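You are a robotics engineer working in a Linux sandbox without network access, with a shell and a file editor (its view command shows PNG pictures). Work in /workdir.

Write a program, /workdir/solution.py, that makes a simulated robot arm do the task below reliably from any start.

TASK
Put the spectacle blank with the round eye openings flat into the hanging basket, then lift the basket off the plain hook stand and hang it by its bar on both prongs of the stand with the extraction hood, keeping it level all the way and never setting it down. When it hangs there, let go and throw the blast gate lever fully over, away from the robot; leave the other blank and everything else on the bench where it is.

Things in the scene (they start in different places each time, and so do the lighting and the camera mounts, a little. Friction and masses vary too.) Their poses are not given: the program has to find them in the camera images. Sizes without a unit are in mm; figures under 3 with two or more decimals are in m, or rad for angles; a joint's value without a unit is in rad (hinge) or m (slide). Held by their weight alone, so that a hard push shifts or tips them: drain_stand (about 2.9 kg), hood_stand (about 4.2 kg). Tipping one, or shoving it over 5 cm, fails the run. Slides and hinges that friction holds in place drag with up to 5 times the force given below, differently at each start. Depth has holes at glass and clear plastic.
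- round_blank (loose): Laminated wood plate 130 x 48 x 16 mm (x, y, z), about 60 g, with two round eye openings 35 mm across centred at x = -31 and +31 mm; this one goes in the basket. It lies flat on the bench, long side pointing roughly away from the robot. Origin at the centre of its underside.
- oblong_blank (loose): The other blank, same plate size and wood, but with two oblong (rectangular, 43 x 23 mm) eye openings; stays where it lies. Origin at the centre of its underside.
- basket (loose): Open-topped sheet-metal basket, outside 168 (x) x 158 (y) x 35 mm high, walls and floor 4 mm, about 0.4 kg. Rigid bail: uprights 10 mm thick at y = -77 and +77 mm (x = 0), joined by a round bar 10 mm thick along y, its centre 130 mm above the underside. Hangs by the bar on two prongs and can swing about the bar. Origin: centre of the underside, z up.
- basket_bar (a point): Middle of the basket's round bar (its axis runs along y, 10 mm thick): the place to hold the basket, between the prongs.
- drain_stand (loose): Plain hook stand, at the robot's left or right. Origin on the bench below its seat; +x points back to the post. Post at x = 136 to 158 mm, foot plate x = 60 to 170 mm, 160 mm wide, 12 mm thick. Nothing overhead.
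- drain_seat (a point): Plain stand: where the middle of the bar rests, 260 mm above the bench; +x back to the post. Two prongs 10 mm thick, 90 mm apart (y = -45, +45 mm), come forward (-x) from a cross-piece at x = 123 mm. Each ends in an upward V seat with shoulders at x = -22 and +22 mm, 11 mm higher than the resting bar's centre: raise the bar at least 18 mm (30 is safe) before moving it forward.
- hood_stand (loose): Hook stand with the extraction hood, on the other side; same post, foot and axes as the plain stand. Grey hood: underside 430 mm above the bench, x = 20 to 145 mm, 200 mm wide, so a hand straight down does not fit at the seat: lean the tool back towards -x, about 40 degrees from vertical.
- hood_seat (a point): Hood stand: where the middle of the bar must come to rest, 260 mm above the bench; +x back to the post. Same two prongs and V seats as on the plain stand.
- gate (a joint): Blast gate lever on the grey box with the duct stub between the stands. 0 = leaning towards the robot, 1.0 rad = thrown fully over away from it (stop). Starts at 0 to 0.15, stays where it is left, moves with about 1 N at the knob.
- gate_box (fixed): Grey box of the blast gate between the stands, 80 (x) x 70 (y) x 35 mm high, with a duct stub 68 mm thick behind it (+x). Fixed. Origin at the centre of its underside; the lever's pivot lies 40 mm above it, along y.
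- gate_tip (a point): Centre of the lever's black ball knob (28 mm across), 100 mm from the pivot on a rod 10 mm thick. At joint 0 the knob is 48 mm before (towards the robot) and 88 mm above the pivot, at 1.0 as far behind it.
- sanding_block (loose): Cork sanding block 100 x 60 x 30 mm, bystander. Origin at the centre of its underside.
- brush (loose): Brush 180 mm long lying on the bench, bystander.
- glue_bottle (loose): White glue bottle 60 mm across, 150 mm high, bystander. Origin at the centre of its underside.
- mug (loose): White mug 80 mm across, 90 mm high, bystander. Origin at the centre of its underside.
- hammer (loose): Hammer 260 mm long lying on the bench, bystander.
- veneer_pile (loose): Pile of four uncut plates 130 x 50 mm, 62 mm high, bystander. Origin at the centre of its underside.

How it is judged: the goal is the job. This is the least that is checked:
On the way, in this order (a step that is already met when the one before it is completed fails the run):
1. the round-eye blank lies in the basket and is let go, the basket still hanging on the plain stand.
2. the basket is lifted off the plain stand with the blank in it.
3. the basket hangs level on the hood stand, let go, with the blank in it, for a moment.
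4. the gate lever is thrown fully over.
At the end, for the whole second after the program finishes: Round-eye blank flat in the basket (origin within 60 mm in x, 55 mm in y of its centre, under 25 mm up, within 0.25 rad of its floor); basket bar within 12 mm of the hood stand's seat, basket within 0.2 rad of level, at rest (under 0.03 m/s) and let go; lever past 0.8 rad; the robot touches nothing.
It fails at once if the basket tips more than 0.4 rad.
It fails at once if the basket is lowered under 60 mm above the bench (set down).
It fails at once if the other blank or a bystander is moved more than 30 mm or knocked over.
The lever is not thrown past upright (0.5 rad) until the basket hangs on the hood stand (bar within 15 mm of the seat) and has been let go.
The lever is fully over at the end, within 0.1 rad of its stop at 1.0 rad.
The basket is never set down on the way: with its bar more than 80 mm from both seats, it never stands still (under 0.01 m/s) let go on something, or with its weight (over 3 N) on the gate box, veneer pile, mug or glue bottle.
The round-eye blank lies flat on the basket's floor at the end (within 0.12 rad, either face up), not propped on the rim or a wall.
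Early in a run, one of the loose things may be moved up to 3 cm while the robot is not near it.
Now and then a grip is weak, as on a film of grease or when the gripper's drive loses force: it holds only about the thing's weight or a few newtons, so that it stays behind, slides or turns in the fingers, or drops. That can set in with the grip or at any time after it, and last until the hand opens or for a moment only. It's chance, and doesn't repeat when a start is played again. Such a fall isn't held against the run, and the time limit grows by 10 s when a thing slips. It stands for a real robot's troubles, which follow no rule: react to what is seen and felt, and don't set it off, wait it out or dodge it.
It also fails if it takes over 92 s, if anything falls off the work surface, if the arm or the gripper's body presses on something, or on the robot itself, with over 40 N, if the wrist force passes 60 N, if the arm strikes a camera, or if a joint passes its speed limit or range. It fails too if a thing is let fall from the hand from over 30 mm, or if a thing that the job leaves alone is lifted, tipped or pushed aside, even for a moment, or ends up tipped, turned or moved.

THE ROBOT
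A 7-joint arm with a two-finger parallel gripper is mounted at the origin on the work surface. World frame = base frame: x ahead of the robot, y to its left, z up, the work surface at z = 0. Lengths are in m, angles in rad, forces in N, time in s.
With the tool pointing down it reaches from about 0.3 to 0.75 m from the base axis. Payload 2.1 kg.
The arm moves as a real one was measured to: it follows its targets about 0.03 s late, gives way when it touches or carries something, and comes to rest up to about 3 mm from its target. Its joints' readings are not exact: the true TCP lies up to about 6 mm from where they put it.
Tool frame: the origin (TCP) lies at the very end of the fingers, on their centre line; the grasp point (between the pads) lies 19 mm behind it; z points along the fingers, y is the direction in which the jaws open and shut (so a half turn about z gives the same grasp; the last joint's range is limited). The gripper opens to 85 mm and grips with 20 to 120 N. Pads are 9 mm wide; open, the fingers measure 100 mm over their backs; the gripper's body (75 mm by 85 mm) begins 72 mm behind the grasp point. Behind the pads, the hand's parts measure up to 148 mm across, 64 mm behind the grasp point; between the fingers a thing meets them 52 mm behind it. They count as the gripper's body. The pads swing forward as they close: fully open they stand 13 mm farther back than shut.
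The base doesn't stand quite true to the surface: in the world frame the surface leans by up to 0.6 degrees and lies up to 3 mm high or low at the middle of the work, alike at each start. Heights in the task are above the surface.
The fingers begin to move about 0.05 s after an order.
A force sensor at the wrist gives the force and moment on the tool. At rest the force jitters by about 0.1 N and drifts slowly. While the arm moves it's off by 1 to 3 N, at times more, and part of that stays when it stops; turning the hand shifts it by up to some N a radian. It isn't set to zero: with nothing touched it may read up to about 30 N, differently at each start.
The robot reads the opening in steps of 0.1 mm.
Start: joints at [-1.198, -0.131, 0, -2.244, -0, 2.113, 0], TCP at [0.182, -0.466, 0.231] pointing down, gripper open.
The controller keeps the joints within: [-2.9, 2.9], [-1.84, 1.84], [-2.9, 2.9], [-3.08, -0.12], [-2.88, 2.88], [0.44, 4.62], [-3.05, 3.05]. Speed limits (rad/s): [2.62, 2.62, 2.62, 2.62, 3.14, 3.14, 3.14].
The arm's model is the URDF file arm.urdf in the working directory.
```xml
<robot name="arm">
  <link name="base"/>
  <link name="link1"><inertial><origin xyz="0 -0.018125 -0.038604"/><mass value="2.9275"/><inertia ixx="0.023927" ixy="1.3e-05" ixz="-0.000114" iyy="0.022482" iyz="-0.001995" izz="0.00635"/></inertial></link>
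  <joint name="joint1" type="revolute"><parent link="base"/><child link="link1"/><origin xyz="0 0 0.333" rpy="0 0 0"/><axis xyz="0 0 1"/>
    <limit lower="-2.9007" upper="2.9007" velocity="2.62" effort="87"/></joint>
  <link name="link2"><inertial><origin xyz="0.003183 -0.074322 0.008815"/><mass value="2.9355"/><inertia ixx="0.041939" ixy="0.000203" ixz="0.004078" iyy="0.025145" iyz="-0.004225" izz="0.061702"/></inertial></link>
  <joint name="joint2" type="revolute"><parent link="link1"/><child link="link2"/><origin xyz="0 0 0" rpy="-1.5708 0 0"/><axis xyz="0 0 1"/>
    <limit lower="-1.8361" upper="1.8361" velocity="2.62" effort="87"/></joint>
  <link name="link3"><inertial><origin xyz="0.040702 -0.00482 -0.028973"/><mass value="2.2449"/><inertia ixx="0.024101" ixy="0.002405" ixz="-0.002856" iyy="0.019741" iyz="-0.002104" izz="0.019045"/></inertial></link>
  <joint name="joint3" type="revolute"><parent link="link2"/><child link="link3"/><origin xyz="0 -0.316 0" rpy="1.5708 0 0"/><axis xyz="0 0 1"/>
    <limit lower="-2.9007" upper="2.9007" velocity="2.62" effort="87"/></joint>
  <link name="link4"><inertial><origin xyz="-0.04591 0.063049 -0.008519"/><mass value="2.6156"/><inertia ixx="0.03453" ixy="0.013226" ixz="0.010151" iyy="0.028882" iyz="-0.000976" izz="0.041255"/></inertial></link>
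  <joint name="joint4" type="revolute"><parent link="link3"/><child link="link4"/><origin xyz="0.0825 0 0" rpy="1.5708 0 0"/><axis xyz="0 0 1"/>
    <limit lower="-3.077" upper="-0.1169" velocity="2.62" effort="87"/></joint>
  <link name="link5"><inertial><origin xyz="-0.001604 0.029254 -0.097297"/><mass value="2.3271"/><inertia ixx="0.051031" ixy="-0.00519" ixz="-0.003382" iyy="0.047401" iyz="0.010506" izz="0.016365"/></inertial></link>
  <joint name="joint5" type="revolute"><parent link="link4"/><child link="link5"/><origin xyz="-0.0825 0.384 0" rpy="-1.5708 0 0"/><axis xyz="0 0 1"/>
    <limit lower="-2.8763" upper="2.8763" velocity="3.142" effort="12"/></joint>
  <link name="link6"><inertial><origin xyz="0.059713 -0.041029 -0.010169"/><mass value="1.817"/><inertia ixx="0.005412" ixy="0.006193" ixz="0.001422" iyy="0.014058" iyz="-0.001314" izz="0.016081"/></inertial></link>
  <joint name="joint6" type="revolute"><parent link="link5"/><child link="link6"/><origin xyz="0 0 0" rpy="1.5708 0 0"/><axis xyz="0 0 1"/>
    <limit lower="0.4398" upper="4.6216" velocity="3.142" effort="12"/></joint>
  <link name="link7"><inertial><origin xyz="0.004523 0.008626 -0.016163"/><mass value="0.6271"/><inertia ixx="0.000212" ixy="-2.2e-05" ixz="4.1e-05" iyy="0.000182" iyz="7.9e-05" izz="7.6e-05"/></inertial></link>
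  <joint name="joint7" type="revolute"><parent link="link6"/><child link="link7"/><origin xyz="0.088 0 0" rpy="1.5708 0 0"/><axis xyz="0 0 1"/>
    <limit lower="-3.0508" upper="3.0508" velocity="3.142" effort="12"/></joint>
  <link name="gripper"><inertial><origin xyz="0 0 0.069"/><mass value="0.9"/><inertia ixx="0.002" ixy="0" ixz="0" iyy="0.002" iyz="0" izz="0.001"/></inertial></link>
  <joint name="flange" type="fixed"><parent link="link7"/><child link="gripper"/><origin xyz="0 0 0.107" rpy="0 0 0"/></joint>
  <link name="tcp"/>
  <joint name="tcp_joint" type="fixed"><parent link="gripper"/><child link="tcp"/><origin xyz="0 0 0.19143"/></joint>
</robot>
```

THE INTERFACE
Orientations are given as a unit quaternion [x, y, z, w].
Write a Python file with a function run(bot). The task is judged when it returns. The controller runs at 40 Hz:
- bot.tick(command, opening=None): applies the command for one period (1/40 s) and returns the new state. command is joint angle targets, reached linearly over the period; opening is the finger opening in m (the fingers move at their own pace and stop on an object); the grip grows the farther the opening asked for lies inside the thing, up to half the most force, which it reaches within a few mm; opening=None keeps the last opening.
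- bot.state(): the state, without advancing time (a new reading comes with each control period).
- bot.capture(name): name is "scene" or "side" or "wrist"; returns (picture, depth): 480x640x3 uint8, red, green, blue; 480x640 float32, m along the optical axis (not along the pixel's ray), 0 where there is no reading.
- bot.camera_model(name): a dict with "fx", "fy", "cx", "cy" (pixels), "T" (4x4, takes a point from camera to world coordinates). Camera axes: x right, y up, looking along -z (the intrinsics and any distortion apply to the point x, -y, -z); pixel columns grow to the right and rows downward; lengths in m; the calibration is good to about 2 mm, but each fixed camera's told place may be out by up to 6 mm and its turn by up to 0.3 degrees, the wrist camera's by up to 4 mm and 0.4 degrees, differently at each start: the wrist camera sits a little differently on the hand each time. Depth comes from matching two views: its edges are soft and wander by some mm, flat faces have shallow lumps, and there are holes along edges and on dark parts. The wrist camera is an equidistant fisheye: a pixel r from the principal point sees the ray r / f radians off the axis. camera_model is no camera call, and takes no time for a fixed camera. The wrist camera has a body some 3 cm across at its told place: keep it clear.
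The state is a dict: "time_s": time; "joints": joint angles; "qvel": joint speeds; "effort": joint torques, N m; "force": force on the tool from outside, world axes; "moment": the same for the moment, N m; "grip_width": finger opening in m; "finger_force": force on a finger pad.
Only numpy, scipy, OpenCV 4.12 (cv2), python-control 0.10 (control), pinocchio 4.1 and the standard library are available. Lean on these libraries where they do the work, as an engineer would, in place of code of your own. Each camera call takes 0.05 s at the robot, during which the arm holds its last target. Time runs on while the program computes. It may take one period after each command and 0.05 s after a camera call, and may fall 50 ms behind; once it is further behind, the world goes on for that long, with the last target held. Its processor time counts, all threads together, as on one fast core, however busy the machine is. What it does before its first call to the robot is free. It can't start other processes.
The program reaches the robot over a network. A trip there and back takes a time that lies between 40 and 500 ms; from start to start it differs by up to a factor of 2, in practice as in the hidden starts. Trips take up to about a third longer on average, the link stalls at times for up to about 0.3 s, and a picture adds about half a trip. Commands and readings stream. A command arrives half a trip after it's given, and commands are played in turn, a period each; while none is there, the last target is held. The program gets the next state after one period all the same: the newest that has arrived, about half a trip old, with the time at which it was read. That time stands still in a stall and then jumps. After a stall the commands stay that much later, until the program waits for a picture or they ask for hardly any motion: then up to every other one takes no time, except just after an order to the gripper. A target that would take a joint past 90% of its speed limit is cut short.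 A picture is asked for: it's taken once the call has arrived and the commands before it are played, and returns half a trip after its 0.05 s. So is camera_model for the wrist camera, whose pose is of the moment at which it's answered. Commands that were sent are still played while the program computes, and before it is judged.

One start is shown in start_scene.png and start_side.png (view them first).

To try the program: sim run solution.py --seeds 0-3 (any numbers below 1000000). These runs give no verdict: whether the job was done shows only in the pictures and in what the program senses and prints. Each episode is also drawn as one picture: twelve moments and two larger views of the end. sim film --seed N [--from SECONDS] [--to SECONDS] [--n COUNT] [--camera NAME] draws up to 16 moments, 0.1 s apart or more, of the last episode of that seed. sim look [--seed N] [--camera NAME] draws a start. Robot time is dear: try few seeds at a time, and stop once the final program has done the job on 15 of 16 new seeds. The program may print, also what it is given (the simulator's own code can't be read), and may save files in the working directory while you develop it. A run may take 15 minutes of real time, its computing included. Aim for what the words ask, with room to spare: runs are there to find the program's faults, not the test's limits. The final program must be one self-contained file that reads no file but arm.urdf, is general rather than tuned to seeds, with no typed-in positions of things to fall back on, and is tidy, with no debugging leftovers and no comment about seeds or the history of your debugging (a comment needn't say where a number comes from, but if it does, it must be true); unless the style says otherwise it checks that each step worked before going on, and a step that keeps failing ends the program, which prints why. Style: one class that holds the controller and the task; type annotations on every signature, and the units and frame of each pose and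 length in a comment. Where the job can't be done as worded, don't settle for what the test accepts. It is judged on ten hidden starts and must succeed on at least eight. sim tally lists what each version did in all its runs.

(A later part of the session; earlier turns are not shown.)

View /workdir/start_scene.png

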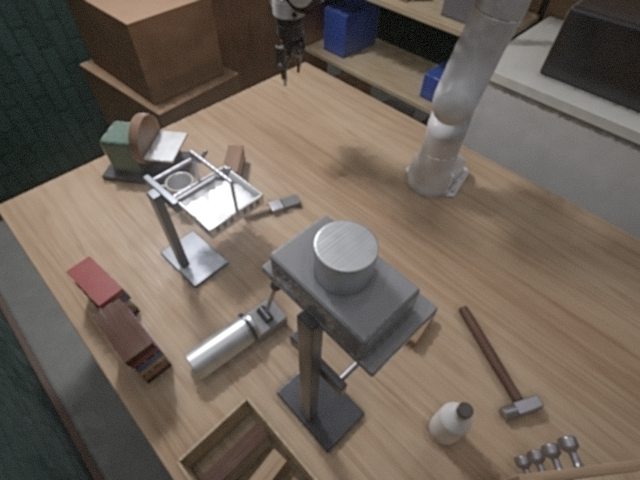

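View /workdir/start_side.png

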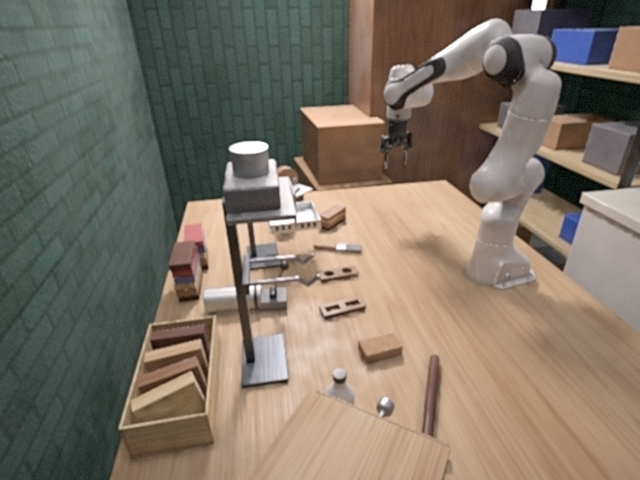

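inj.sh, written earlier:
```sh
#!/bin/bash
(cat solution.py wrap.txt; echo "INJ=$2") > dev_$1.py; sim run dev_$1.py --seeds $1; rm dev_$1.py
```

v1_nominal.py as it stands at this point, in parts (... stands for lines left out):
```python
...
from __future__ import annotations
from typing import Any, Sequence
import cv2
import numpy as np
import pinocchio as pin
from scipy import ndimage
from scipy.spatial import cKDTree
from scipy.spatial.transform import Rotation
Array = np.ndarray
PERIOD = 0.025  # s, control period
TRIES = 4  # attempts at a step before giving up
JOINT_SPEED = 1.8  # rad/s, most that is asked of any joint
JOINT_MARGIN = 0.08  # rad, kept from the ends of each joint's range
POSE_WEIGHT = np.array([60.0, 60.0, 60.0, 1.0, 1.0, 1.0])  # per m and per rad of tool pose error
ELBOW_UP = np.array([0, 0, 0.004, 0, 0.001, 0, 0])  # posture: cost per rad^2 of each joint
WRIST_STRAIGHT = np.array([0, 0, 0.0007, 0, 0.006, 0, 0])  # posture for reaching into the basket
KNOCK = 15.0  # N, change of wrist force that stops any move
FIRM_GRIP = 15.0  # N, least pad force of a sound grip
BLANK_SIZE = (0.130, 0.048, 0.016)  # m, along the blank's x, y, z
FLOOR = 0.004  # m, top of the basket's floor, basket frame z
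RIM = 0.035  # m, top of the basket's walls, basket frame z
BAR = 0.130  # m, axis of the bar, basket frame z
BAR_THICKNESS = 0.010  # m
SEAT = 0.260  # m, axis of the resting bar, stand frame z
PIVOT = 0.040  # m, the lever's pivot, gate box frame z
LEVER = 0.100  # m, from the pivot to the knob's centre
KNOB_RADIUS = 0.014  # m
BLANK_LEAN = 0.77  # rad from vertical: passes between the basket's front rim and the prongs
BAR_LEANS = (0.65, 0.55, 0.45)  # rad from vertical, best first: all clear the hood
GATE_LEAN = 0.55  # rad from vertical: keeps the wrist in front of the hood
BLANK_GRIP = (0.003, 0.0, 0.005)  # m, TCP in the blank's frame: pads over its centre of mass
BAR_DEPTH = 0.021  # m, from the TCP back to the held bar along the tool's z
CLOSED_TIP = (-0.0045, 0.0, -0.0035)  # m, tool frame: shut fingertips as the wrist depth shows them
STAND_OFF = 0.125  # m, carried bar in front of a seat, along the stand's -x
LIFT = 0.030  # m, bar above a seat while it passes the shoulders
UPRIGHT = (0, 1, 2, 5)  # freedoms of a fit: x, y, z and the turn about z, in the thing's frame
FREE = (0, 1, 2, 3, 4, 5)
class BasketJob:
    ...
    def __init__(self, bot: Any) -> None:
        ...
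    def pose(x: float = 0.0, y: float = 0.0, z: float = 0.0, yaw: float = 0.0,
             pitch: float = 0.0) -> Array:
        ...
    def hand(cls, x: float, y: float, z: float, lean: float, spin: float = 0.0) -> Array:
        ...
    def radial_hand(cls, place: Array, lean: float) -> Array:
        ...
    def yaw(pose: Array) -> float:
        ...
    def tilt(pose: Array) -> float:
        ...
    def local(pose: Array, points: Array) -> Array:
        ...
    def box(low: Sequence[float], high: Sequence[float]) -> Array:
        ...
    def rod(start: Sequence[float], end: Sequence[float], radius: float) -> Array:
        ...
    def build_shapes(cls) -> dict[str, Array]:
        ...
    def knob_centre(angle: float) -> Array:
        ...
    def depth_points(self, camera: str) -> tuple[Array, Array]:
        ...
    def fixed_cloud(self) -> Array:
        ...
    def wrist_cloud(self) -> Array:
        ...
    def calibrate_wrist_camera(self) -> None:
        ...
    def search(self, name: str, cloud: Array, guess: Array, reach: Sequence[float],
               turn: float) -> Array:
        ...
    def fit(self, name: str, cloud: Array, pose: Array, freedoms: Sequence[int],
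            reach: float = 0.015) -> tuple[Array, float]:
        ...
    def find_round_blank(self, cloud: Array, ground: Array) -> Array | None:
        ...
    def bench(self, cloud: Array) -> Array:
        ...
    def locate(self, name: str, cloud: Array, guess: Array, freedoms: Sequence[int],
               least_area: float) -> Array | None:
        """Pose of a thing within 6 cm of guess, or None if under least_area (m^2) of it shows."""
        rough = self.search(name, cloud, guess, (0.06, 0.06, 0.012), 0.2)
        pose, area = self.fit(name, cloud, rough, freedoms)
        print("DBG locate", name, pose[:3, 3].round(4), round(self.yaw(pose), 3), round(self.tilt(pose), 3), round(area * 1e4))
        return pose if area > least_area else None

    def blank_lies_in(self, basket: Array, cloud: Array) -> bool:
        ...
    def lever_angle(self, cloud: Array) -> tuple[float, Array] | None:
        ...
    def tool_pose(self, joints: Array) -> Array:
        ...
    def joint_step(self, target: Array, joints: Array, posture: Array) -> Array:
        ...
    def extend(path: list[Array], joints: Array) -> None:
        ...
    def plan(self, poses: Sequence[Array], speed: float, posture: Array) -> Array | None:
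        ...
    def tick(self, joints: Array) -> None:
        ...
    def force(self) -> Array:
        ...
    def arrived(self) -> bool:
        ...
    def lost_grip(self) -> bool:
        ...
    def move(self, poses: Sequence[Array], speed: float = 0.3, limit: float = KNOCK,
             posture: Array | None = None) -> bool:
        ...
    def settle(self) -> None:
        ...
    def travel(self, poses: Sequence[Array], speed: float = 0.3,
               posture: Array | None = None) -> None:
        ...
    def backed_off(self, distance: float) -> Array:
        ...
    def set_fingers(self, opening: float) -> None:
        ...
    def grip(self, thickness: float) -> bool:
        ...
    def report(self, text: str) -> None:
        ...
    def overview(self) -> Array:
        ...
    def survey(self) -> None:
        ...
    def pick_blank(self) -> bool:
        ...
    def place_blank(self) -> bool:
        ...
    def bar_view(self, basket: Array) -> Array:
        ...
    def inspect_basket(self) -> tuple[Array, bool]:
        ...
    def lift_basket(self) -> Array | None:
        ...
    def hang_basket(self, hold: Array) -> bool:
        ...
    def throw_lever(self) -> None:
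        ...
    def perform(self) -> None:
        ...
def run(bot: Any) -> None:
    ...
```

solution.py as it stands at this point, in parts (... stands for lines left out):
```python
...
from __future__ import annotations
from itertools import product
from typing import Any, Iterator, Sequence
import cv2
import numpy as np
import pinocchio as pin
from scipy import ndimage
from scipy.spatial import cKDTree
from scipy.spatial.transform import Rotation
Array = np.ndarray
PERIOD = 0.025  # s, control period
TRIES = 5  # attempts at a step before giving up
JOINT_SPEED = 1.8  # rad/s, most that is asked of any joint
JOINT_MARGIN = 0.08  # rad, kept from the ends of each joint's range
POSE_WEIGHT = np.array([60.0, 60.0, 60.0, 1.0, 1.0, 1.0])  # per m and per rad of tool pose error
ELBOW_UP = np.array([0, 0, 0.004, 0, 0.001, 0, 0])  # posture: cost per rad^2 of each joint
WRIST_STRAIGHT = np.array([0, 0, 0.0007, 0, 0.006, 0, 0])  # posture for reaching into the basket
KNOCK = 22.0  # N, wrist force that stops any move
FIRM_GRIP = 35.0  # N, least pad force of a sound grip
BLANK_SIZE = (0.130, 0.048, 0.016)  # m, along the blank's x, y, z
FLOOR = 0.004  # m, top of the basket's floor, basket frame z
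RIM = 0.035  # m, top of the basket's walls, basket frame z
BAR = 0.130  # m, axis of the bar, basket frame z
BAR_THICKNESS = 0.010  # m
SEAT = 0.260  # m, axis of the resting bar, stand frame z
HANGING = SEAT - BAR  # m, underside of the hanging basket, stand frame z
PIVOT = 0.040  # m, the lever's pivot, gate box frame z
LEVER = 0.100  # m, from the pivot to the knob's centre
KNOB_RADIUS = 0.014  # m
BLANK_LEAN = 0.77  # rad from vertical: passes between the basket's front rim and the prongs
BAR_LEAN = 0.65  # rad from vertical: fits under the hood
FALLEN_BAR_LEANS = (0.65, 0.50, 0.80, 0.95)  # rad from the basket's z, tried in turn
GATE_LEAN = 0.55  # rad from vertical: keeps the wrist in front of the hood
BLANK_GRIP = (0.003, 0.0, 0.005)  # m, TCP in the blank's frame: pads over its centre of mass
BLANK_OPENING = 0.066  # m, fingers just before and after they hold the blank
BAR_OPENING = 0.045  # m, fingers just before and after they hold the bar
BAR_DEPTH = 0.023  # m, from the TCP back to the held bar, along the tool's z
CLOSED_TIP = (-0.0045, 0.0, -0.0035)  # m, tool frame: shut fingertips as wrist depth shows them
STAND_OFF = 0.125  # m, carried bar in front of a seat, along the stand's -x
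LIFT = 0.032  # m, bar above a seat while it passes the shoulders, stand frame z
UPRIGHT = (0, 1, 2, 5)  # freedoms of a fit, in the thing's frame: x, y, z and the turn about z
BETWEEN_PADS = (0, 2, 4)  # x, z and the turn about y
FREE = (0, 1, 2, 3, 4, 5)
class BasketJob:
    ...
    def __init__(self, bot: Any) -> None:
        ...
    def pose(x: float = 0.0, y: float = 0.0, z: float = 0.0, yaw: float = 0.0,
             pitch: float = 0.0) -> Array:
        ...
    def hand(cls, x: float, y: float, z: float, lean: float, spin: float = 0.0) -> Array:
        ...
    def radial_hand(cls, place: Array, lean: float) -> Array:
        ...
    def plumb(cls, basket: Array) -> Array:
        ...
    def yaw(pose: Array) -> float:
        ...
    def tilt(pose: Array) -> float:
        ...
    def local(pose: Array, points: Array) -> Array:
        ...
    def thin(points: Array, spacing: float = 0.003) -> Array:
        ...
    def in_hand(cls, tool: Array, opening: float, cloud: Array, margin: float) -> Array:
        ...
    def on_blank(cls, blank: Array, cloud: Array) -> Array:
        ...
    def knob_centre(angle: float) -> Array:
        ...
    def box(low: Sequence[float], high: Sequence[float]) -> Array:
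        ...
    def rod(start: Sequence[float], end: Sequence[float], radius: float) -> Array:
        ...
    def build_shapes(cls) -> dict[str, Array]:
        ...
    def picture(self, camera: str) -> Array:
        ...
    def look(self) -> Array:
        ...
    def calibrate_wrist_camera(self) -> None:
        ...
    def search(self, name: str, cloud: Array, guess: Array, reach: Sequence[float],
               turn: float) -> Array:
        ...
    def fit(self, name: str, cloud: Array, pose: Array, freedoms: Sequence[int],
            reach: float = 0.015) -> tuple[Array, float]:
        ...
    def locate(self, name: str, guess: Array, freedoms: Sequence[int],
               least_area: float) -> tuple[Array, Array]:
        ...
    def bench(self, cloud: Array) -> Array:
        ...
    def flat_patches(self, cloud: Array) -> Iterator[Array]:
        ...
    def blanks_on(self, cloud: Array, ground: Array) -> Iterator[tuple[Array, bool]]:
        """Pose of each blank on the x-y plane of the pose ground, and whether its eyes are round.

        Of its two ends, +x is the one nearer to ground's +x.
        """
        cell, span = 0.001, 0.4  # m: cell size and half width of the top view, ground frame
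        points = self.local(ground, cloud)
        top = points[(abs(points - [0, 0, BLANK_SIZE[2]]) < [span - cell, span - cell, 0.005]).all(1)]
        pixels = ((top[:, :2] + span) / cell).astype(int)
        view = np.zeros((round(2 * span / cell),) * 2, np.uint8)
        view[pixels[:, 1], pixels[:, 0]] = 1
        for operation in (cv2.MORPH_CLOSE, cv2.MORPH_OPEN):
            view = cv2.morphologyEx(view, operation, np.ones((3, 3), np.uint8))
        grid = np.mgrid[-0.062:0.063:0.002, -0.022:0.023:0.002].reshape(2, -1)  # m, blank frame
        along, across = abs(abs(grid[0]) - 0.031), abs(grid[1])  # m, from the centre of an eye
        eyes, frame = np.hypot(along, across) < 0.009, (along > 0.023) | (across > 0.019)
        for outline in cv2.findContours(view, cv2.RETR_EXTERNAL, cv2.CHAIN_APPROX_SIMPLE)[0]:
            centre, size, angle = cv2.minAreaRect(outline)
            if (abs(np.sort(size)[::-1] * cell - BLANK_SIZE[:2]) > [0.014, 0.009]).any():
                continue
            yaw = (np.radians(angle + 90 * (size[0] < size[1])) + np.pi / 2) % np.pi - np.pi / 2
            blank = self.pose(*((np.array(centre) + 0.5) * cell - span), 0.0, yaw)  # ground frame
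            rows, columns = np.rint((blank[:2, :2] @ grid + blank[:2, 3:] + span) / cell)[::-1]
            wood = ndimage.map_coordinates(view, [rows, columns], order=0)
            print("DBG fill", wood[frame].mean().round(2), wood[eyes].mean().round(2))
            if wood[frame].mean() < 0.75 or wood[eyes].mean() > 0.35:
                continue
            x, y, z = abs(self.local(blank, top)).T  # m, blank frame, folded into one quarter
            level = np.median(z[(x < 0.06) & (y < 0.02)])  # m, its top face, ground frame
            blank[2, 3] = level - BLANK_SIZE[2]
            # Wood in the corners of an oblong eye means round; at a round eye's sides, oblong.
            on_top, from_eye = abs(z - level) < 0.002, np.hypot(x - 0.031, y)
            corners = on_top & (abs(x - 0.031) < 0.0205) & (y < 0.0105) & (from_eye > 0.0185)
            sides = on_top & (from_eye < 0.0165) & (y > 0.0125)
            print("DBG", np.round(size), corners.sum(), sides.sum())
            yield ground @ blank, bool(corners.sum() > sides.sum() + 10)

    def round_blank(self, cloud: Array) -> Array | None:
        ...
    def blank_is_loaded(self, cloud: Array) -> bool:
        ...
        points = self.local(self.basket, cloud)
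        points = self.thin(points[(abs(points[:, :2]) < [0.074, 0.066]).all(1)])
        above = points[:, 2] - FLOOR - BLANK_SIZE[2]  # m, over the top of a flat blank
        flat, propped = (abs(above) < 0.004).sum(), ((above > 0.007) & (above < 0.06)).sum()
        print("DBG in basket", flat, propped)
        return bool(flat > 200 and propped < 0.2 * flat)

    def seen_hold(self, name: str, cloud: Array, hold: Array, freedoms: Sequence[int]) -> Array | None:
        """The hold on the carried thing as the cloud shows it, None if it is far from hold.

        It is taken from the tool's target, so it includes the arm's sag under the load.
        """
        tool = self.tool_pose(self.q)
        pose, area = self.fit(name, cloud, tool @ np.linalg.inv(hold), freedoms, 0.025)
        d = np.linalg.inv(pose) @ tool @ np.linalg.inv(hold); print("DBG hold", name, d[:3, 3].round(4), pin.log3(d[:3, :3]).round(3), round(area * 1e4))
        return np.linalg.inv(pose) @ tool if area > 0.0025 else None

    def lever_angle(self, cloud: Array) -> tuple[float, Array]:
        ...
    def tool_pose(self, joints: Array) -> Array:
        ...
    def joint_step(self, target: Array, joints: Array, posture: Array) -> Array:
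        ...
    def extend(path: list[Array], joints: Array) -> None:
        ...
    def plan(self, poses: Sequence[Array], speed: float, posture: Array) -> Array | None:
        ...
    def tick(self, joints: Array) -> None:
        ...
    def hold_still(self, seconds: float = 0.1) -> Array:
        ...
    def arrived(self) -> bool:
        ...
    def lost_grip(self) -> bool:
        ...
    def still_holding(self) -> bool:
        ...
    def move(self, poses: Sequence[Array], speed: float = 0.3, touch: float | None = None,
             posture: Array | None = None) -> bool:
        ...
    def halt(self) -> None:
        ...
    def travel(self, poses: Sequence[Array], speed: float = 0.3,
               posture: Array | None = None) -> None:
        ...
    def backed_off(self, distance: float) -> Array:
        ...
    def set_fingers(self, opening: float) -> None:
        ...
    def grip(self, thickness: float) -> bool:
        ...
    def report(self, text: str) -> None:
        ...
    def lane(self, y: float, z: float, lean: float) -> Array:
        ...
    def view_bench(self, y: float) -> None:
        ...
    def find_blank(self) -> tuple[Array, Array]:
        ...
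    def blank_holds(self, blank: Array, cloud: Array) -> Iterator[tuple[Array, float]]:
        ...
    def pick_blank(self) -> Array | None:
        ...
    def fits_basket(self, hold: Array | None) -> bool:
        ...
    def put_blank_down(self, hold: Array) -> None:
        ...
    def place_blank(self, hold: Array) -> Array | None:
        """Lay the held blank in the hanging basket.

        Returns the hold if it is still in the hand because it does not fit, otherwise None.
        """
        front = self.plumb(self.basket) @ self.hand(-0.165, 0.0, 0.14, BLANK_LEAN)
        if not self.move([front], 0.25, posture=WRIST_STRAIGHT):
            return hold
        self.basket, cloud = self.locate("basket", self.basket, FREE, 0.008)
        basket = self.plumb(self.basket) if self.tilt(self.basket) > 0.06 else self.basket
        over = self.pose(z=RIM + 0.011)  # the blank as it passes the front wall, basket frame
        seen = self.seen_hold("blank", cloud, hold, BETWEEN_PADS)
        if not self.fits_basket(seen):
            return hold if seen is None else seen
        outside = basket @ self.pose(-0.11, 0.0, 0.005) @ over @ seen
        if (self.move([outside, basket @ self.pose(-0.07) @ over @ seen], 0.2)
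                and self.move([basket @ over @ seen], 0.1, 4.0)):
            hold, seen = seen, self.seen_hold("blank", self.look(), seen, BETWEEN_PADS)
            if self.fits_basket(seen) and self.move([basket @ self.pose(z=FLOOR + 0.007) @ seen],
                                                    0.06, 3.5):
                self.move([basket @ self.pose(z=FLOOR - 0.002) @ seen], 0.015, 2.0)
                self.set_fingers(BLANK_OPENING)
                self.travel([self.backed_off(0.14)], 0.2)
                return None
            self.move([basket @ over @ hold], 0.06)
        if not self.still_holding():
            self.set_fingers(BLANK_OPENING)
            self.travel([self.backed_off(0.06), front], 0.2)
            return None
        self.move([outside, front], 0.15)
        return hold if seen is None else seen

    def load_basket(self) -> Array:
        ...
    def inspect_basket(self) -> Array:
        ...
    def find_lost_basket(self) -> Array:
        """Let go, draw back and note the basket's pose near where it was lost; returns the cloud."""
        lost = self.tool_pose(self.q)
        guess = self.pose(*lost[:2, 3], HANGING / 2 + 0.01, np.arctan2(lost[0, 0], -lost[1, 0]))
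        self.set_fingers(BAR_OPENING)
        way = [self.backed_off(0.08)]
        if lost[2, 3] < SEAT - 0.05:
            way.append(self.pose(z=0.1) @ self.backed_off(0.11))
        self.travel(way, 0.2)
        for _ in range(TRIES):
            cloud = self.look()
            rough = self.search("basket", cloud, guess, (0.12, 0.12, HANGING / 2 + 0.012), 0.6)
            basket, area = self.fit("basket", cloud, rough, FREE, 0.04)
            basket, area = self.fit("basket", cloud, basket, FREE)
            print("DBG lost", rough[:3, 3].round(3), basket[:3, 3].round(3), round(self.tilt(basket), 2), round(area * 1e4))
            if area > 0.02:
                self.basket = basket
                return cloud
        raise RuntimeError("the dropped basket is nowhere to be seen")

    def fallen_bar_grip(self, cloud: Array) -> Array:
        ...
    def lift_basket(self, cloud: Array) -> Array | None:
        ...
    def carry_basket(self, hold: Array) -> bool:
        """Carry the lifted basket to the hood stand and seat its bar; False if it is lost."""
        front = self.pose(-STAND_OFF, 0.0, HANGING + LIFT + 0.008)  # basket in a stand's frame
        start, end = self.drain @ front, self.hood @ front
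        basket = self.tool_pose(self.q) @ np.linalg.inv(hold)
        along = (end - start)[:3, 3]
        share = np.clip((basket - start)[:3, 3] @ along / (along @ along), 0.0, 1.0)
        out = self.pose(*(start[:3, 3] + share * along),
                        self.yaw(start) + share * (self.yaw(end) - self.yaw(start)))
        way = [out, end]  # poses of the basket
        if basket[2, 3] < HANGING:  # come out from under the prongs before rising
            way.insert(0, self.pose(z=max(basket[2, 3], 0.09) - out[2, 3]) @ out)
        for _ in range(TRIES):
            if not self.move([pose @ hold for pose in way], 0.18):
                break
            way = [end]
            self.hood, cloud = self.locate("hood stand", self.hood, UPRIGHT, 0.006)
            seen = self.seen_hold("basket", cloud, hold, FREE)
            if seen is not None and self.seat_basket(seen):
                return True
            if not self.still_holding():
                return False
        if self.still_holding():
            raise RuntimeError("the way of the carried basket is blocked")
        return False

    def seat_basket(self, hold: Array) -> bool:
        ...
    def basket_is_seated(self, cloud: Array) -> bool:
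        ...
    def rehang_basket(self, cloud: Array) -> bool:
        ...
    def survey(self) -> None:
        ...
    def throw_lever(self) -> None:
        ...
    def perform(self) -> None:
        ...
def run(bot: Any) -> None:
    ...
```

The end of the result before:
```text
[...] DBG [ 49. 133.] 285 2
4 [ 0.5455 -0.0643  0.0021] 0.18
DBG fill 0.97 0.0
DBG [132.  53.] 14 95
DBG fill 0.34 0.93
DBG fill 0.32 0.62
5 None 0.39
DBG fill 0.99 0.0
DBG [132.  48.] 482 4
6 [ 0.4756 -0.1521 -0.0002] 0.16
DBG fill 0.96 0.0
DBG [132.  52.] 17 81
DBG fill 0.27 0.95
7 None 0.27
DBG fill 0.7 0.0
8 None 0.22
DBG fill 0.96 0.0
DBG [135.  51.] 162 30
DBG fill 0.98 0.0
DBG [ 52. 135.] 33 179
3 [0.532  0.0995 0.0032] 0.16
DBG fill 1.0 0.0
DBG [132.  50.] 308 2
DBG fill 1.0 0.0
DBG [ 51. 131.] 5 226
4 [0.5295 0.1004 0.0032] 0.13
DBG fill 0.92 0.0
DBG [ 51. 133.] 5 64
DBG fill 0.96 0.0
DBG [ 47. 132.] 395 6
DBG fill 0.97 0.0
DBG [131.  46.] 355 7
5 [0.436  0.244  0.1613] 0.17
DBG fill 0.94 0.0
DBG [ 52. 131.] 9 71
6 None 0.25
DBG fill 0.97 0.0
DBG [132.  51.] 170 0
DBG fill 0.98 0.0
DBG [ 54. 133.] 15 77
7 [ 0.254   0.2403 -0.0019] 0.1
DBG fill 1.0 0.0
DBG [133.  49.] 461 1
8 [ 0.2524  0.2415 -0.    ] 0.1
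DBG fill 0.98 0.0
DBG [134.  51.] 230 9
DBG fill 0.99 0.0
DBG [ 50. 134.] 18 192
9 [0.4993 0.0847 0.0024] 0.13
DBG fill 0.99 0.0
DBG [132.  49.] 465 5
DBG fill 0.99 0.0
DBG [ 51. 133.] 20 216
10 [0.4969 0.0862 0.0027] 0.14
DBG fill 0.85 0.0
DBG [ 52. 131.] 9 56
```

```bash
cd /workdir; sed -i 's/wood\[frame\].mean() < 0.75/wood[frame].mean() < 0.6/; s/wood\[eyes\].mean() > 0.35/wood[eyes].mean() > 0.3/; /DBG fill/d' solution.py; ./inj.sh 5 "{'basket':1.5}" > o1; ./inj.sh 6 "{'blank':6.1,'basket':5.0}" > o2; cat o1 o2
```

```text
seed 5: ran (54.73 s, 1.38 s of it while the program computed)
  peaks (forces smoothed over 0.04 s; joint_speed as a share of its limit): {'wrist_N': 10.04, 'joint_speed': 0.55}
  printed:
    DBG [(array([0.606, 0.234, 0.   ]), -0.06), (array([ 0.642, -0.234,  0.   ]), -0.0), (array([ 0.69 , -0.012,  0.   ]), -0.18)]
    DBG [134.  49.] 174 7
    DBG [ 51. 133.] 15 207
    DBG [132.  49.] 331 0
    DBG [ 51. 132.] 7 189
    DBG blank [0.5294 0.101  0.0028] 0.219 0.02
    DBG cand 0.77 0.0 0 0.03 0
      7.7 s  grip of 45.1 mm and 64 N
    DBG locate basket [0.6041 0.2469 0.1339] -0.051 0.029 194
    DBG hold blank [ 0.0008 -0.      0.0016] [0.    0.005 0.   ] 56
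    DBG hold blank [-0.0013  0.     -0.    ] [ 0.    -0.001  0.   ] 63
    DBG stop 16.1 [-0.6 -0.4  2. ] [-0.0009 -0.0005  0.0025]
    DBG locate basket [0.6069 0.2433 0.1357] -0.053 0.02 403
    DBG in basket 858 1
     20.3 s  the blank lies in the basket
     23.4 s  grip of 6.6 mm and 59 N
     24.4 s  lifted 5.6 N
    INJECT basket 24.94 [0.5696 0.2387 0.2839]
    DBG stop 25.69 [0.3 0.7 0.2] [-0.0328  0.4293  0.0055]
     26.6 s  the load has slipped out of the fingers
     26.6 s  no hold on the basket
    DBG lost [0.582 0.189 0.009] [0.583 0.198 0.026] 0.16 409
    DBG fallen grip 0.0 0.65
     32.3 s  grip of 6.6 mm and 59 N
     34.2 s  lifted 5.0 N
    DBG locate hood stand [ 0.6435 -0.2278  0.0059] -0.14 0.0 221
    DBG hold basket [0.0016 0.0062 0.0053] [ 0.026 -0.011  0.005] 360
    DBG stop 42.02 [-3.2  0.9  4. ] [-0.0018  0.0008  0.004 ]
    DBG locate basket [ 0.6448 -0.2288  0.1358] -0.131 0.013 381
     44.9 s  bar 1 mm from the seat, basket 0.01 rad from level
    DBG in basket 620 14
    DBG locate gate [ 0.6986 -0.0086  0.005 ] -0.169 0.0 109
    DBG knob [-0.0409 -0.0018  0.1317] 11.1
    DBG knob [ 0.0459 -0.0017  0.1279] 12.6
     53.2 s  lever at 0.98 rad
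     53.2 s  done
    LOG data/r_41277.pkl
seed 5 drawn, picture: /workdir/pics/film_20_5.png
1 run
seed 6: ran (76.96 s, 2.7 s of it while the program computed)
  peaks (forces smoothed over 0.04 s; joint_speed as a share of its limit): {'wrist_N': 13.18, 'joint_speed': 0.63}
  printed:
    DBG [(array([ 0.624, -0.246,  0.   ]), -0.0), (array([0.648, 0.246, 0.   ]), -0.0), (array([ 0.69 , -0.024,  0.   ]), -0.0)]
    DBG [ 51. 132.] 2 198
    DBG [131.  51.] 229 1
    DBG [ 51. 131.] 14 271
    DBG [132.  50.] 500 1
    DBG blank [ 0.4893 -0.0993  0.0026] 0.185 0.021
    DBG cand 0.77 0.0 0 0.39 0
      8.6 s  grip of 45.1 mm and 63 N
    DBG locate basket [ 0.631  -0.2548  0.1336] -0.04 0.049 129
    DBG hold blank [0.0011 0.     0.0004] [ 0.     0.009 -0.   ] 56
    INJECT blank 14.83 [ 0.5636 -0.2541  0.1829]
    DBG stop 15.51 [0.3 0.1 0.5] [-0.0447  0.0039 -0.0011]
     16.4 s  the load has slipped out of the fingers
    DBG locate basket [ 0.6354 -0.2539  0.1344] -0.035 0.051 424
    DBG in basket 199 503
     20.8 s  the blank does not lie flat in the basket
    DBG [ 49. 136.] 127 19
    DBG [ 49. 135.] 122 10
    DBG blank [ 0.5822 -0.2554  0.1563] -0.035 0.285
    DBG cand 0.77 0.0 0 0.38 0
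     26.3 s  grip of 45.1 mm and 63 N
    DBG locate basket [ 0.6305 -0.2553  0.1364] -0.04 0.019 168
    DBG hold blank [0.0001 0.     0.0001] [ 0.     0.013 -0.   ] 66
    DBG hold blank [-0.0018  0.      0.0002] [-0.  0. -0.] 65
    DBG stop 34.23 [0.  0.1 2.2] [-0.0001  0.0006  0.0037]
    DBG locate basket [ 0.6304 -0.2536  0.1343] -0.034 0.015 415
    DBG in basket 830 0
     38.2 s  the blank lies in the basket
     41.4 s  grip of 6.6 mm and 59 N
     42.4 s  lifted 4.4 N
    INJECT basket 46.4 [0.5369 0.246  0.2827]
    DBG locate hood stand [0.649  0.2555 0.0059] -0.036 0.0 248
    DBG hold basket [0.0037 0.0158 0.0022] [ 0.01  -0.227  0.14 ] 26
    DBG stop 47.52 [-0.2  0.1 -0.1] [-0.1043 -0.0241 -0.0006]
     47.9 s  the load has slipped out of the fingers
     47.9 s  no hold on the basket
    DBG lost [0.579 0.21  0.003] [0.578 0.213 0.022] 0.19 423
    DBG fallen grip 0.0 0.8
     54.1 s  grip of 6.6 mm and 59 N
     56.0 s  lifted 4.8 N
    DBG locate hood stand [0.6483 0.2561 0.0048] -0.034 0.0 255
    DBG hold basket [-0.0031  0.0029  0.007 ] [ 0.009  0.005 -0.024] 326
    DBG stop 62.22 [2. 0. 3.] [-0.0009 -0.001   0.0054]
    DBG locate basket [0.6498 0.2555 0.1355] -0.041 0.01 388
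     65.2 s  bar 1 mm from the seat, basket 0.01 rad from level
    DBG in basket 785 3
    DBG locate gate [ 0.7024 -0.0197  0.0066] 0.01 0.0 113
    DBG knob [-0.0401  0.0005  0.132 ] 10.8
    DBG stop 73.33 [-10.3   0.1   1.8] [-0.0079  0.0004 -0.0027]
    DBG knob [0.0452 0.     0.1275] 12.3
     75.5 s  lever at 0.98 rad
     75.5 s  done
    LOG data/r_16544.pkl
seed 6 drawn, picture: /workdir/pics/film_21_6.png
1 run
```

```bash
cd /workdir; cp solution.py v2_dbg.py; python3 - <<'E'
s=open('solution.py').read()
s=''.join(l for l in s.splitlines(True) if 'DBG' not in l)
def rep(a,b):
    global s
    assert s.count(a)==1,a
    s=s.replace(a,b)
rep('''def seen_hold(self, name: str, cloud: Array, hold: Array, freedoms: Sequence[int]) -> Array | None:
        """The hold on the carried thing as the cloud shows it, None if it is far from hold.

        It is taken from the tool's target, so it includes the arm's sag under the load.
        """
''','''def seen_hold(self, name: str, cloud: Array, hold: Array) -> Array | None:
        """The hold on the carried blank or basket as the cloud shows it; None if far from hold.

        It is taken from the tool's target, so it includes the arm's sag under the load.
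        """
        freedoms, least_area = (BETWEEN_PADS, 0.0025) if name == "blank" else (FREE, 0.015)  # m^2
''')
rep("if area > 0.0025 else None","if area > least_area else None")
rep('"blank", cloud, hold, BETWEEN_PADS)','"blank", cloud, hold)');rep('self.look(), seen, BETWEEN_PADS)','self.look(), seen)');rep('"basket", cloud, hold, FREE)','"basket", cloud, hold)')
rep('''        self.basket, cloud = self.locate("basket", self.basket, FREE, 0.008)
        basket = self.plumb(self.basket) if self.tilt(self.basket) > 0.06 else self.basket
''','''        basket, cloud = self.locate("basket", self.basket, UPRIGHT, 0.006)
        self.basket = basket
''')
rep('''            basket, area = self.fit("basket", cloud, rough, FREE, 0.04)
            basket, area = self.fit("basket", cloud, basket, FREE)
''','''            rough = self.fit("basket", cloud, rough, FREE, 0.04)[0]
            basket, area = self.fit("basket", cloud, rough, FREE)
''')
open('solution.py','w').write(s)
E
awk 'length>100{print FILENAME":"FNR": "length}' solution.py | wc -l; sed -n '/places for the hand/,$p' solution.py
```

```bash
cd /workdir; awk 'length>100{print FNR": "$0}' solution.py
```

```text
15
    # ------------------------------------------------------------------ places for the hand

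    def lane(self, y: float, z: float, lean: float) -> Array:
        """Tool pose in the free lane in front of the stands: y, z in m, hub frame; lean in rad."""
        return self.radial_hand(self.hub @ self.pose(-0.015 - 0.2 * abs(y), y, z), lean)

    def view_bench(self, y: float) -> None:
        """Take the empty hand along the lane to a wide view of the bench at y (m, hub frame)."""
        _, here_y, here_z = self.local(self.hub, self.tool_pose(self.q)[:3, 3])
        way = [self.lane(here_y, here_z + 0.05, 0.4)] if here_z < 0.15 else []
        self.travel(way + [self.lane(here_y, 0.26, 0.1), self.lane(y, 0.26, 0.0)], posture=ELBOW_UP)

    # ------------------------------------------------------------------ the blank

    def find_blank(self) -> tuple[Array, Array]:
        """Look for the round-eye blank from here, then along the lane; its pose and the cloud."""
        here = self.local(self.hub, self.tool_pose(self.q)[:3, 3])[1]
        side = np.copysign(0.2, self.local(self.hub, self.basket[:3, 3])[1])  # m, hub frame y
        for y in (None, here, side, 0.0, -side, 1.6 * side):
            if y is not None:
                self.view_bench(y)
            cloud = self.look()
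            blank = self.round_blank(cloud)
            if blank is not None:
                return blank, cloud
        raise RuntimeError("the round-eye blank is nowhere to be seen")

    def blank_holds(self, blank: Array, cloud: Array) -> Iterator[tuple[Array, float]]:
        """Tool poses, with their leans (rad), that grip a blank at that pose and touch nothing else.

        The one that can go straight into the basket comes first.
        """
        raised = self.local(self.bench(cloud), cloud)[:, 2] > 0.006
        others = self.thin(cloud[raised & ~self.on_blank(blank, cloud)])
        for lean, x, end in product((BLANK_LEAN, 0.15, 0.5), (0.0, -0.03, 0.03), (0.0, np.pi)):
            grip = blank @ self.pose(yaw=end) @ self.pose(x) @ self.hand(*BLANK_GRIP, lean)
            off_radial = abs(np.angle(np.exp(1j * (self.yaw(blank) + end)) / complex(*blank[:2, 3])))
            if off_radial > (0.65 if lean == BLANK_LEAN else 1.9):
                continue
            touched = sum(self.in_hand(self.pose(z=up) @ grip, BLANK_OPENING, others, 0.002).sum()
                          for up in (0.0, 0.02, 0.04))
            if touched < 12:
                yield grip, lean

    def pick_blank(self) -> Array | None:
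        """Find the round-eye blank, grip it and bring it to the lane; the hold, None on failure."""
        blank, cloud = self.find_blank()
        self.opening = 0.075
        in_basket = blank[2, 3] > HANGING / 2 + 0.02
        x, y, z = self.local(self.hub, blank[:3, 3])  # m, hub frame
        if in_basket:
            entry = self.plumb(self.basket) @ self.hand(-0.15, 0.0, 0.14, 0.5)
            self.travel([entry], posture=ELBOW_UP)
        else:
            entry = (self.lane(y, z + 0.075, 0.4) if x > -0.07
                     else self.radial_hand(self.pose(z=0.1) @ blank, 0.0))
            self.travel([self.lane(y, 0.2, 0.3), entry] if abs(y) > 0.14 else [entry], posture=ELBOW_UP)
            closer = self.look()
            again = self.round_blank(closer)
            if again is not None:
                blank, cloud = again, closer
            if self.free_spot is None:
                if again is None:
                    return None
                self.free_spot = self.hub @ self.pose(0.0, np.copysign(0.085, y), blank[2, 3])
        for grip, lean in self.blank_holds(blank, cloud):
            if in_basket:
                way = [self.pose(z=0.04) @ grip @ self.pose(z=-0.05), self.pose(z=0.03) @ grip]
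            else:
                way = [self.radial_hand(self.pose(z=0.04) @ grip, lean), self.pose(z=0.022) @ grip]
            if self.plan(way + [grip], 0.3, self.posture) is not None:
                break
        else:
            raise RuntimeError("the blank lies where the hand cannot grip it without touching more")
        self.opening = BLANK_OPENING
        self.travel(way, 0.2)
        if not self.move([grip], 0.04, 4.0):
            self.move([self.pose(z=0.003) @ self.tool_pose(self.q)], 0.04)
        hold = np.linalg.inv(blank) @ self.tool_pose(self.q)
        if not self.grip(BLANK_SIZE[1]):
            self.set_fingers(BLANK_OPENING)
            self.travel(way[::-1] + [entry], 0.2)
            return None
        if in_basket:
            drawn = self.pose(z=0.045) @ grip
            drawn[:3, 3] -= 0.11 * self.plumb(self.basket)[:3, 0]
            out = [self.pose(z=0.045) @ grip, drawn, entry]
        else:
            y = y if abs(y) > 0.17 else 0.0  # m, hub frame: rise well clear of the basket's side
            out = way[::-1] + [self.lane(y, blank[2, 3] + 0.08, 0.5) @ self.pose(-0.1 * abs(y)),
                               self.lane(y, 0.21, 0.4) @ self.pose(-0.1 * abs(y))]
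        return hold if self.move(out, 0.25) else None

    def fits_basket(self, hold: Array | None) -> bool:
        """Whether the hand has room in the basket with this hold on the blank."""
        if hold is None:
            return False
        off = hold @ np.linalg.inv(self.hand(*BLANK_GRIP, BLANK_LEAN))  # blank frame
        return bool(np.linalg.norm(pin.log3(off[:3, :3])) < 0.15 and abs(off[0, 3]) < 0.012)

    def put_blank_down(self, hold: Array) -> None:
        """Lay the held blank on the free spot, as flat as the hold allows, for a fresh grip."""
        self.report("putting the blank down for a better grip")
        spot = self.free_spot
        easy = self.radial_hand(spot, 0.35)
        flat = [easy @ np.linalg.inv(self.hand(0, 0, 0, 0.35)) @ self.pose(yaw=end) @ hold
                for end in (0.0, np.pi)]
        turn = min((pin.log3(easy[:3, :3].T @ pose[:3, :3]) for pose in flat), key=np.linalg.norm)
        tool = easy.copy()
        tool[:3, :3] = easy[:3, :3] @ pin.exp3(turn / max(1.0, np.linalg.norm(turn) / 0.5))
        points = self.local(hold @ np.linalg.inv(tool), self.shapes["blank"][:, :3])  # m, world
        tool[:3, 3] += spot[:3, 3] - [*points[:, :2].mean(0), min(points[:, 2].min(), tool[2, 3] - 0.004)]
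        above = self.pose(z=0.03) @ tool
        if self.move([self.lane(0.0, 0.21, 0.35), self.lane(0.0, above[2, 3] + 0.04, 0.35), above],
                     0.25, posture=ELBOW_UP):
            self.move([self.pose(z=-0.004) @ tool], 0.02, 3.0)
        self.set_fingers(0.075)
        self.travel([self.backed_off(0.04), self.lane(0.0, 0.14, 0.3), self.lane(0.0, 0.20, 0.2)])

    def place_blank(self, hold: Array) -> Array | None:
        """Lay the held blank in the hanging basket.

        Returns the hold if it is still in the hand because it does not fit, otherwise None.
        """
        front = self.plumb(self.basket) @ self.hand(-0.165, 0.0, 0.14, BLANK_LEAN)
        if not self.move([front], 0.25, posture=WRIST_STRAIGHT):
            return hold
        basket, cloud = self.locate("basket", self.basket, UPRIGHT, 0.006)
        self.basket = basket
        over = self.pose(z=RIM + 0.011)  # the blank as it passes the front wall, basket frame
        seen = self.seen_hold("blank", cloud, hold)
        if not self.fits_basket(seen):
            return hold if seen is None else seen
        outside = basket @ self.pose(-0.11, 0.0, 0.005) @ over @ seen
        if (self.move([outside, basket @ self.pose(-0.07) @ over @ seen], 0.2)
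                and self.move([basket @ over @ seen], 0.1, 4.0)):
            hold, seen = seen, self.seen_hold("blank", self.look(), seen)
            if self.fits_basket(seen) and self.move([basket @ self.pose(z=FLOOR + 0.007) @ seen],
                                                    0.06, 3.5):
                self.move([basket @ self.pose(z=FLOOR - 0.002) @ seen], 0.015, 2.0)
                self.set_fingers(BLANK_OPENING)
                self.travel([self.backed_off(0.14)], 0.2)
                return None
            self.move([basket @ over @ hold], 0.06)
        if not self.still_holding():
            self.set_fingers(BLANK_OPENING)
            self.travel([self.backed_off(0.06), front], 0.2)
            return None
        self.move([outside, front], 0.15)
        return hold if seen is None else seen

    def load_basket(self) -> Array:
        """Get the round-eye blank flat into the basket; returns the cloud that shows it there."""
        for _ in range(TRIES):
            hold = self.pick_blank()
            if self.fits_basket(hold):
                hold = self.place_blank(hold)
                if hold is None:
                    cloud = self.inspect_basket()
                    if self.blank_is_loaded(cloud):
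                        self.report("the blank lies in the basket")
                        return cloud
                    self.report("the blank does not lie flat in the basket")
            if not self.still_holding():
                self.set_fingers(0.075)
            elif hold is not None:
                self.put_blank_down(hold)
            else:
                raise RuntimeError("the way of the carried blank is blocked")
        raise RuntimeError("the blank could not be laid in the basket")

    # ------------------------------------------------------------------ the basket

    def inspect_basket(self) -> Array:
        """Face the basket's bar, note the basket's pose and return the cloud."""
        self.opening = BAR_OPENING
        view = self.plumb(self.basket) @ self.hand(-0.085, 0.0, BAR + 0.07, BAR_LEAN, np.pi / 2)
        self.travel([view], posture=ELBOW_UP)
        self.basket, cloud = self.locate("basket", self.basket, FREE, 0.015)
        return cloud

    def find_lost_basket(self) -> Array:
        """Let go, draw back and note the basket's pose near where it was lost; returns the cloud."""
        lost = self.tool_pose(self.q)
        guess = self.pose(*lost[:2, 3], HANGING / 2 + 0.01, np.arctan2(lost[0, 0], -lost[1, 0]))
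        self.set_fingers(BAR_OPENING)
        way = [self.backed_off(0.08)]
        if lost[2, 3] < SEAT - 0.05:
            way.append(self.pose(z=0.1) @ self.backed_off(0.11))
        self.travel(way, 0.2)
        for _ in range(TRIES):
            cloud = self.look()
            rough = self.search("basket", cloud, guess, (0.12, 0.12, HANGING / 2 + 0.012), 0.6)
            rough = self.fit("basket", cloud, rough, FREE, 0.04)[0]
            basket, area = self.fit("basket", cloud, rough, FREE)
            if area > 0.02:
                self.basket = basket
                return cloud
        raise RuntimeError("the dropped basket is nowhere to be seen")

    def fallen_bar_grip(self, cloud: Array) -> Array:
        """Tool pose on the bar of the fallen basket that keeps the hand off the stands."""
        stands = [self.local(np.linalg.inv(stand), self.shapes[name][::5, :3])
                  for stand, name in ((self.drain, "hood stand"), (self.hood, "stand with hood"))]
        others = self.thin(np.vstack(stands + [cloud[self.local(self.basket, cloud)[:, 2] > BAR + 0.02]]))
        for swing, lean in product((0.0, 0.2, -0.2, 0.35, -0.35), FALLEN_BAR_LEANS):
            hold = (self.hand(0.0, 0.0, BAR, lean, np.pi / 2) @ self.pose(pitch=swing)
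                    @ self.pose(z=BAR_DEPTH))
            way = [self.basket @ hold @ self.pose(z=-back) for back in np.linspace(0.1, 0.0, 6)]
            if (all(self.in_hand(tool, BAR_OPENING, others, 0.003).sum() < 3 for tool in way)
                    and self.plan(way, 0.3, self.posture) is not None):
                return way[-1]
        raise RuntimeError("the fallen basket lies where the hand cannot reach its bar")

    def lift_basket(self, cloud: Array) -> Array | None:
        """Grip the bar and raise the basket off its support; the hold, None on failure."""
        if self.tilt(self.basket) > 0.7:
            raise RuntimeError("the basket has tipped over")
        if self.basket[2, 3] < HANGING - 0.03:  # fallen: in and out along the fingers
            basket, grip = self.basket, self.fallen_bar_grip(cloud)
            before = grip @ self.pose(z=-0.1)
            raised = [self.pose(z=0.008) @ grip @ self.pose(z=-0.01), self.pose(z=0.015) @ before]
        else:
            basket = self.plumb(self.basket)
            grip = basket @ self.hand(0.0, 0.0, BAR + 0.001, BAR_LEAN, np.pi / 2) @ self.pose(z=BAR_DEPTH)
            before, raised = grip @ self.pose(z=-0.055), [self.pose(z=LIFT) @ grip]
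        self.travel([before], 0.2)
        if not self.move([grip], 0.1, 5.0):
            return None
        empty = self.hold_still()
        grip = self.tool_pose(self.q)
        if not self.grip(BAR_THICKNESS):
            return None
        if self.move(raised, 0.1):
            weight = empty[2] - self.hold_still()[2]
            self.report(f"lifted {weight:.1f} N")
            if weight > 1.5 and self.state["finger_force"] > FIRM_GRIP:
                return np.linalg.inv(basket) @ grip
        if not self.lost_grip():
            self.move([grip], 0.1)
        return None

    def carry_basket(self, hold: Array) -> bool:
        """Carry the lifted basket to the hood stand and seat its bar; False if it is lost."""
        front = self.pose(-STAND_OFF, 0.0, HANGING + LIFT + 0.008)  # basket in a stand's frame
        start, end = self.drain @ front, self.hood @ front
        basket = self.tool_pose(self.q) @ np.linalg.inv(hold)
        along = (end - start)[:3, 3]
        share = np.clip((basket - start)[:3, 3] @ along / (along @ along), 0.0, 1.0)
        out = self.pose(*(start[:3, 3] + share * along),
                        self.yaw(start) + share * (self.yaw(end) - self.yaw(start)))
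        way = [out, end]  # poses of the basket
        if basket[2, 3] < HANGING:  # come out from under the prongs before rising
            way.insert(0, self.pose(z=max(basket[2, 3], 0.09) - out[2, 3]) @ out)
        for _ in range(TRIES):
            if not self.move([pose @ hold for pose in way], 0.18):
                break
            way = [end]
            self.hood, cloud = self.locate("hood stand", self.hood, UPRIGHT, 0.006)
            seen = self.seen_hold("basket", cloud, hold)
            if seen is not None and self.seat_basket(seen):
                return True
            if not self.still_holding():
                return False
        if self.still_holding():
            raise RuntimeError("the way of the carried basket is blocked")
        return False

    def seat_basket(self, hold: Array) -> bool:
        """Take the bar in over the hood stand's shoulders and lower it until the prongs bear it."""
        seated = self.hood @ self.pose(z=HANGING)
        if not self.move([seated @ self.pose(x, 0.0, LIFT) @ hold for x in (-0.07, 0.0)], 0.12, 8.0):
            return False
        if self.move([seated @ self.pose(z=0.008) @ hold], 0.06, 4.0):
            self.move([seated @ self.pose(z=-0.01) @ hold], 0.02, 3.5)
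        self.basket = seated
        return not self.lost_grip()

    def basket_is_seated(self, cloud: Array) -> bool:
        """Whether the basket hangs level with its bar in the hood stand's seats."""
        hood, area = self.fit("hood stand", cloud, self.hood, UPRIGHT)
        off = self.local(hood, (self.basket @ [0, 0, BAR, 1])[:3]) - [0, 0, SEAT]  # m, stand frame
        self.report(f"bar {1000 * np.linalg.norm(off):.0f} mm from the seat, "
                    f"basket {self.tilt(self.basket):.2f} rad from level")
        return bool(area > 0.004 and np.linalg.norm(off) < 0.008 and self.tilt(self.basket) < 0.15)

    def rehang_basket(self, cloud: Array) -> bool:
        """Take the basket to the hood stand and let go; True if the blank still lies in it."""
        self.drain = self.plumb(self.basket) @ self.pose(z=-HANGING)
        for _ in range(TRIES):
            hold = self.lift_basket(cloud)
            if hold is not None and self.carry_basket(hold):
                self.set_fingers(BAR_OPENING)
                self.travel([self.backed_off(0.06)], 0.15)
                cloud = self.inspect_basket()
                if self.basket_is_seated(cloud):
                    return self.blank_is_loaded(cloud)
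            else:
                self.report("no hold on the basket")
                cloud = self.find_lost_basket()
        raise RuntimeError("the basket could not be hung on the hood stand")

    # ------------------------------------------------------------------ the job

    def survey(self) -> None:
        """Find the stands and the gate roughly, go to the lane and calibrate the wrist camera."""
        cloud = np.vstack([self.picture("scene"), self.picture("side")])
        middle, reach = self.pose(0.6), (0.2, 0.4, 0.0)  # m, world frame: the arm's working area
        self.hood = self.search("stand with hood", cloud, middle, reach, 0.42)
        self.drain = self.search("stand with basket", cloud, middle, reach, 0.42)
        self.gate = self.search("gate with duct", cloud, middle, reach, 0.42)
        if np.linalg.norm(self.hood[:3, 3] - self.drain[:3, 3]) < 0.3:
            raise RuntimeError("the cameras do not show two separate stands")
        self.basket = self.drain @ self.pose(z=HANGING)
        x, y = (self.hood[:2, 3] + self.drain[:2, 3]) / 2
        self.hub = self.pose(x, y, yaw=np.arctan2(y, x)) @ self.pose(-STAND_OFF)
        self.opening = 0.0
        self.travel([self.hub @ self.hand(-0.12, 0.0, 0.25, 0.0), self.lane(0.0, 0.20, 0.25)], 0.4)
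        self.calibrate_wrist_camera()

    def throw_lever(self) -> None:
        """Push the knob over with the fingers as a fork, until it is seen at its stop."""
        self.opening = 0.016
        self.travel([self.hub @ self.hand(0.0, 0.0, 0.27, 0.5, np.pi / 4),
                     self.radial_hand(self.gate @ self.pose(-0.07, 0.0, 0.19), GATE_LEAN)])
        gate, cloud = self.locate("gate", self.gate, UPRIGHT, 0.004)
        self.gate = self.fit("gate box", cloud, gate, UPRIGHT, 0.008)[0]
        fork = self.pose(-0.016, 0.0, 0.012)  # pose of the tool in a like-turned frame at the knob
        angle, centre = self.lever_angle(cloud)
        for _ in range(TRIES):
            offset = centre - self.knob_centre(angle)  # m, gate box frame
            knobs = [self.gate @ self.pose(*(self.knob_centre(a) + offset))
                     for a in np.r_[np.linspace(angle, max(angle, 0.85), 8), 1.0]]
            arc = [self.radial_hand(knob, GATE_LEAN) @ fork for knob in knobs]
            behind = arc[0] @ self.pose(-0.02)
            self.travel([behind @ self.pose(z=-0.03), behind], 0.2)
            if self.move(arc[:-1], 0.07):
                self.move([arc[-1], arc[-1] @ self.pose(0.005)], 0.025, 10.0)
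            clear = self.tool_pose(self.q) @ self.pose(-0.025)
            self.travel([clear, clear @ self.pose(z=-0.03),
                         self.radial_hand(self.gate @ self.pose(-0.01, 0.0, 0.20), GATE_LEAN)], 0.15)
            angle, centre = self.lever_angle(self.look())
            self.report(f"lever at {angle:.2f} rad")
            if angle > 0.94:
                return
        raise RuntimeError("the lever does not go fully over")

    def perform(self) -> None:
        """Do the job, or print why it had to be given up."""
        try:
            self.survey()
            if not self.rehang_basket(self.load_basket()):
                self.report("the blank no longer lies flat in the basket")
                self.load_basket()
            self.throw_lever()
            self.report("done")
        except RuntimeError as error:
            self.report(f"giving up: {error}")


def run(bot: Any) -> None:
    """Entry point."""
    BasketJob(bot).perform()
```

```text
138:         """Which points of a cloud lie within margin (m) of the hand at that pose and opening (m)."""
297:         cloud = self.thin(cloud[((points > tree.mins - reach) & (points < tree.maxes + reach)).all(1)])
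306:             points, surface, distance = points[paired], shape[nearest[paired]], distance[paired, None]
372:         top = points[(abs(points - [0, 0, BLANK_SIZE[2]]) < [span - cell, span - cell, 0.005]).all(1)]
401:         """Pose of the round-eye blank, flat on the bench or propped on something; None if unseen."""
498:                     step = self.joint_step(between, joints, former + share ** 2 * (posture - former))
646:         """Tool poses, with their leans (rad), that grip a blank at that pose and touch nothing else.
654:             off_radial = abs(np.angle(np.exp(1j * (self.yaw(blank) + end)) / complex(*blank[:2, 3])))
674:             self.travel([self.lane(y, 0.2, 0.3), entry] if abs(y) > 0.14 else [entry], posture=ELBOW_UP)
729:         tool[:3, 3] += spot[:3, 3] - [*points[:, :2].mean(0), min(points[:, 2].min(), tool[2, 3] - 0.004)]
800:         """Let go, draw back and note the basket's pose near where it was lost; returns the cloud."""
822:         others = self.thin(np.vstack(stands + [cloud[self.local(self.basket, cloud)[:, 2] > BAR + 0.02]]))
842:             grip = basket @ self.hand(0.0, 0.0, BAR + 0.001, BAR_LEAN, np.pi / 2) @ self.pose(z=BAR_DEPTH)
889:         if not self.move([seated @ self.pose(x, 0.0, LIFT) @ hold for x in (-0.07, 0.0)], 0.12, 8.0):
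958:                          self.radial_hand(self.gate @ self.pose(-0.01, 0.0, 0.20), GATE_LEAN)], 0.15)
```

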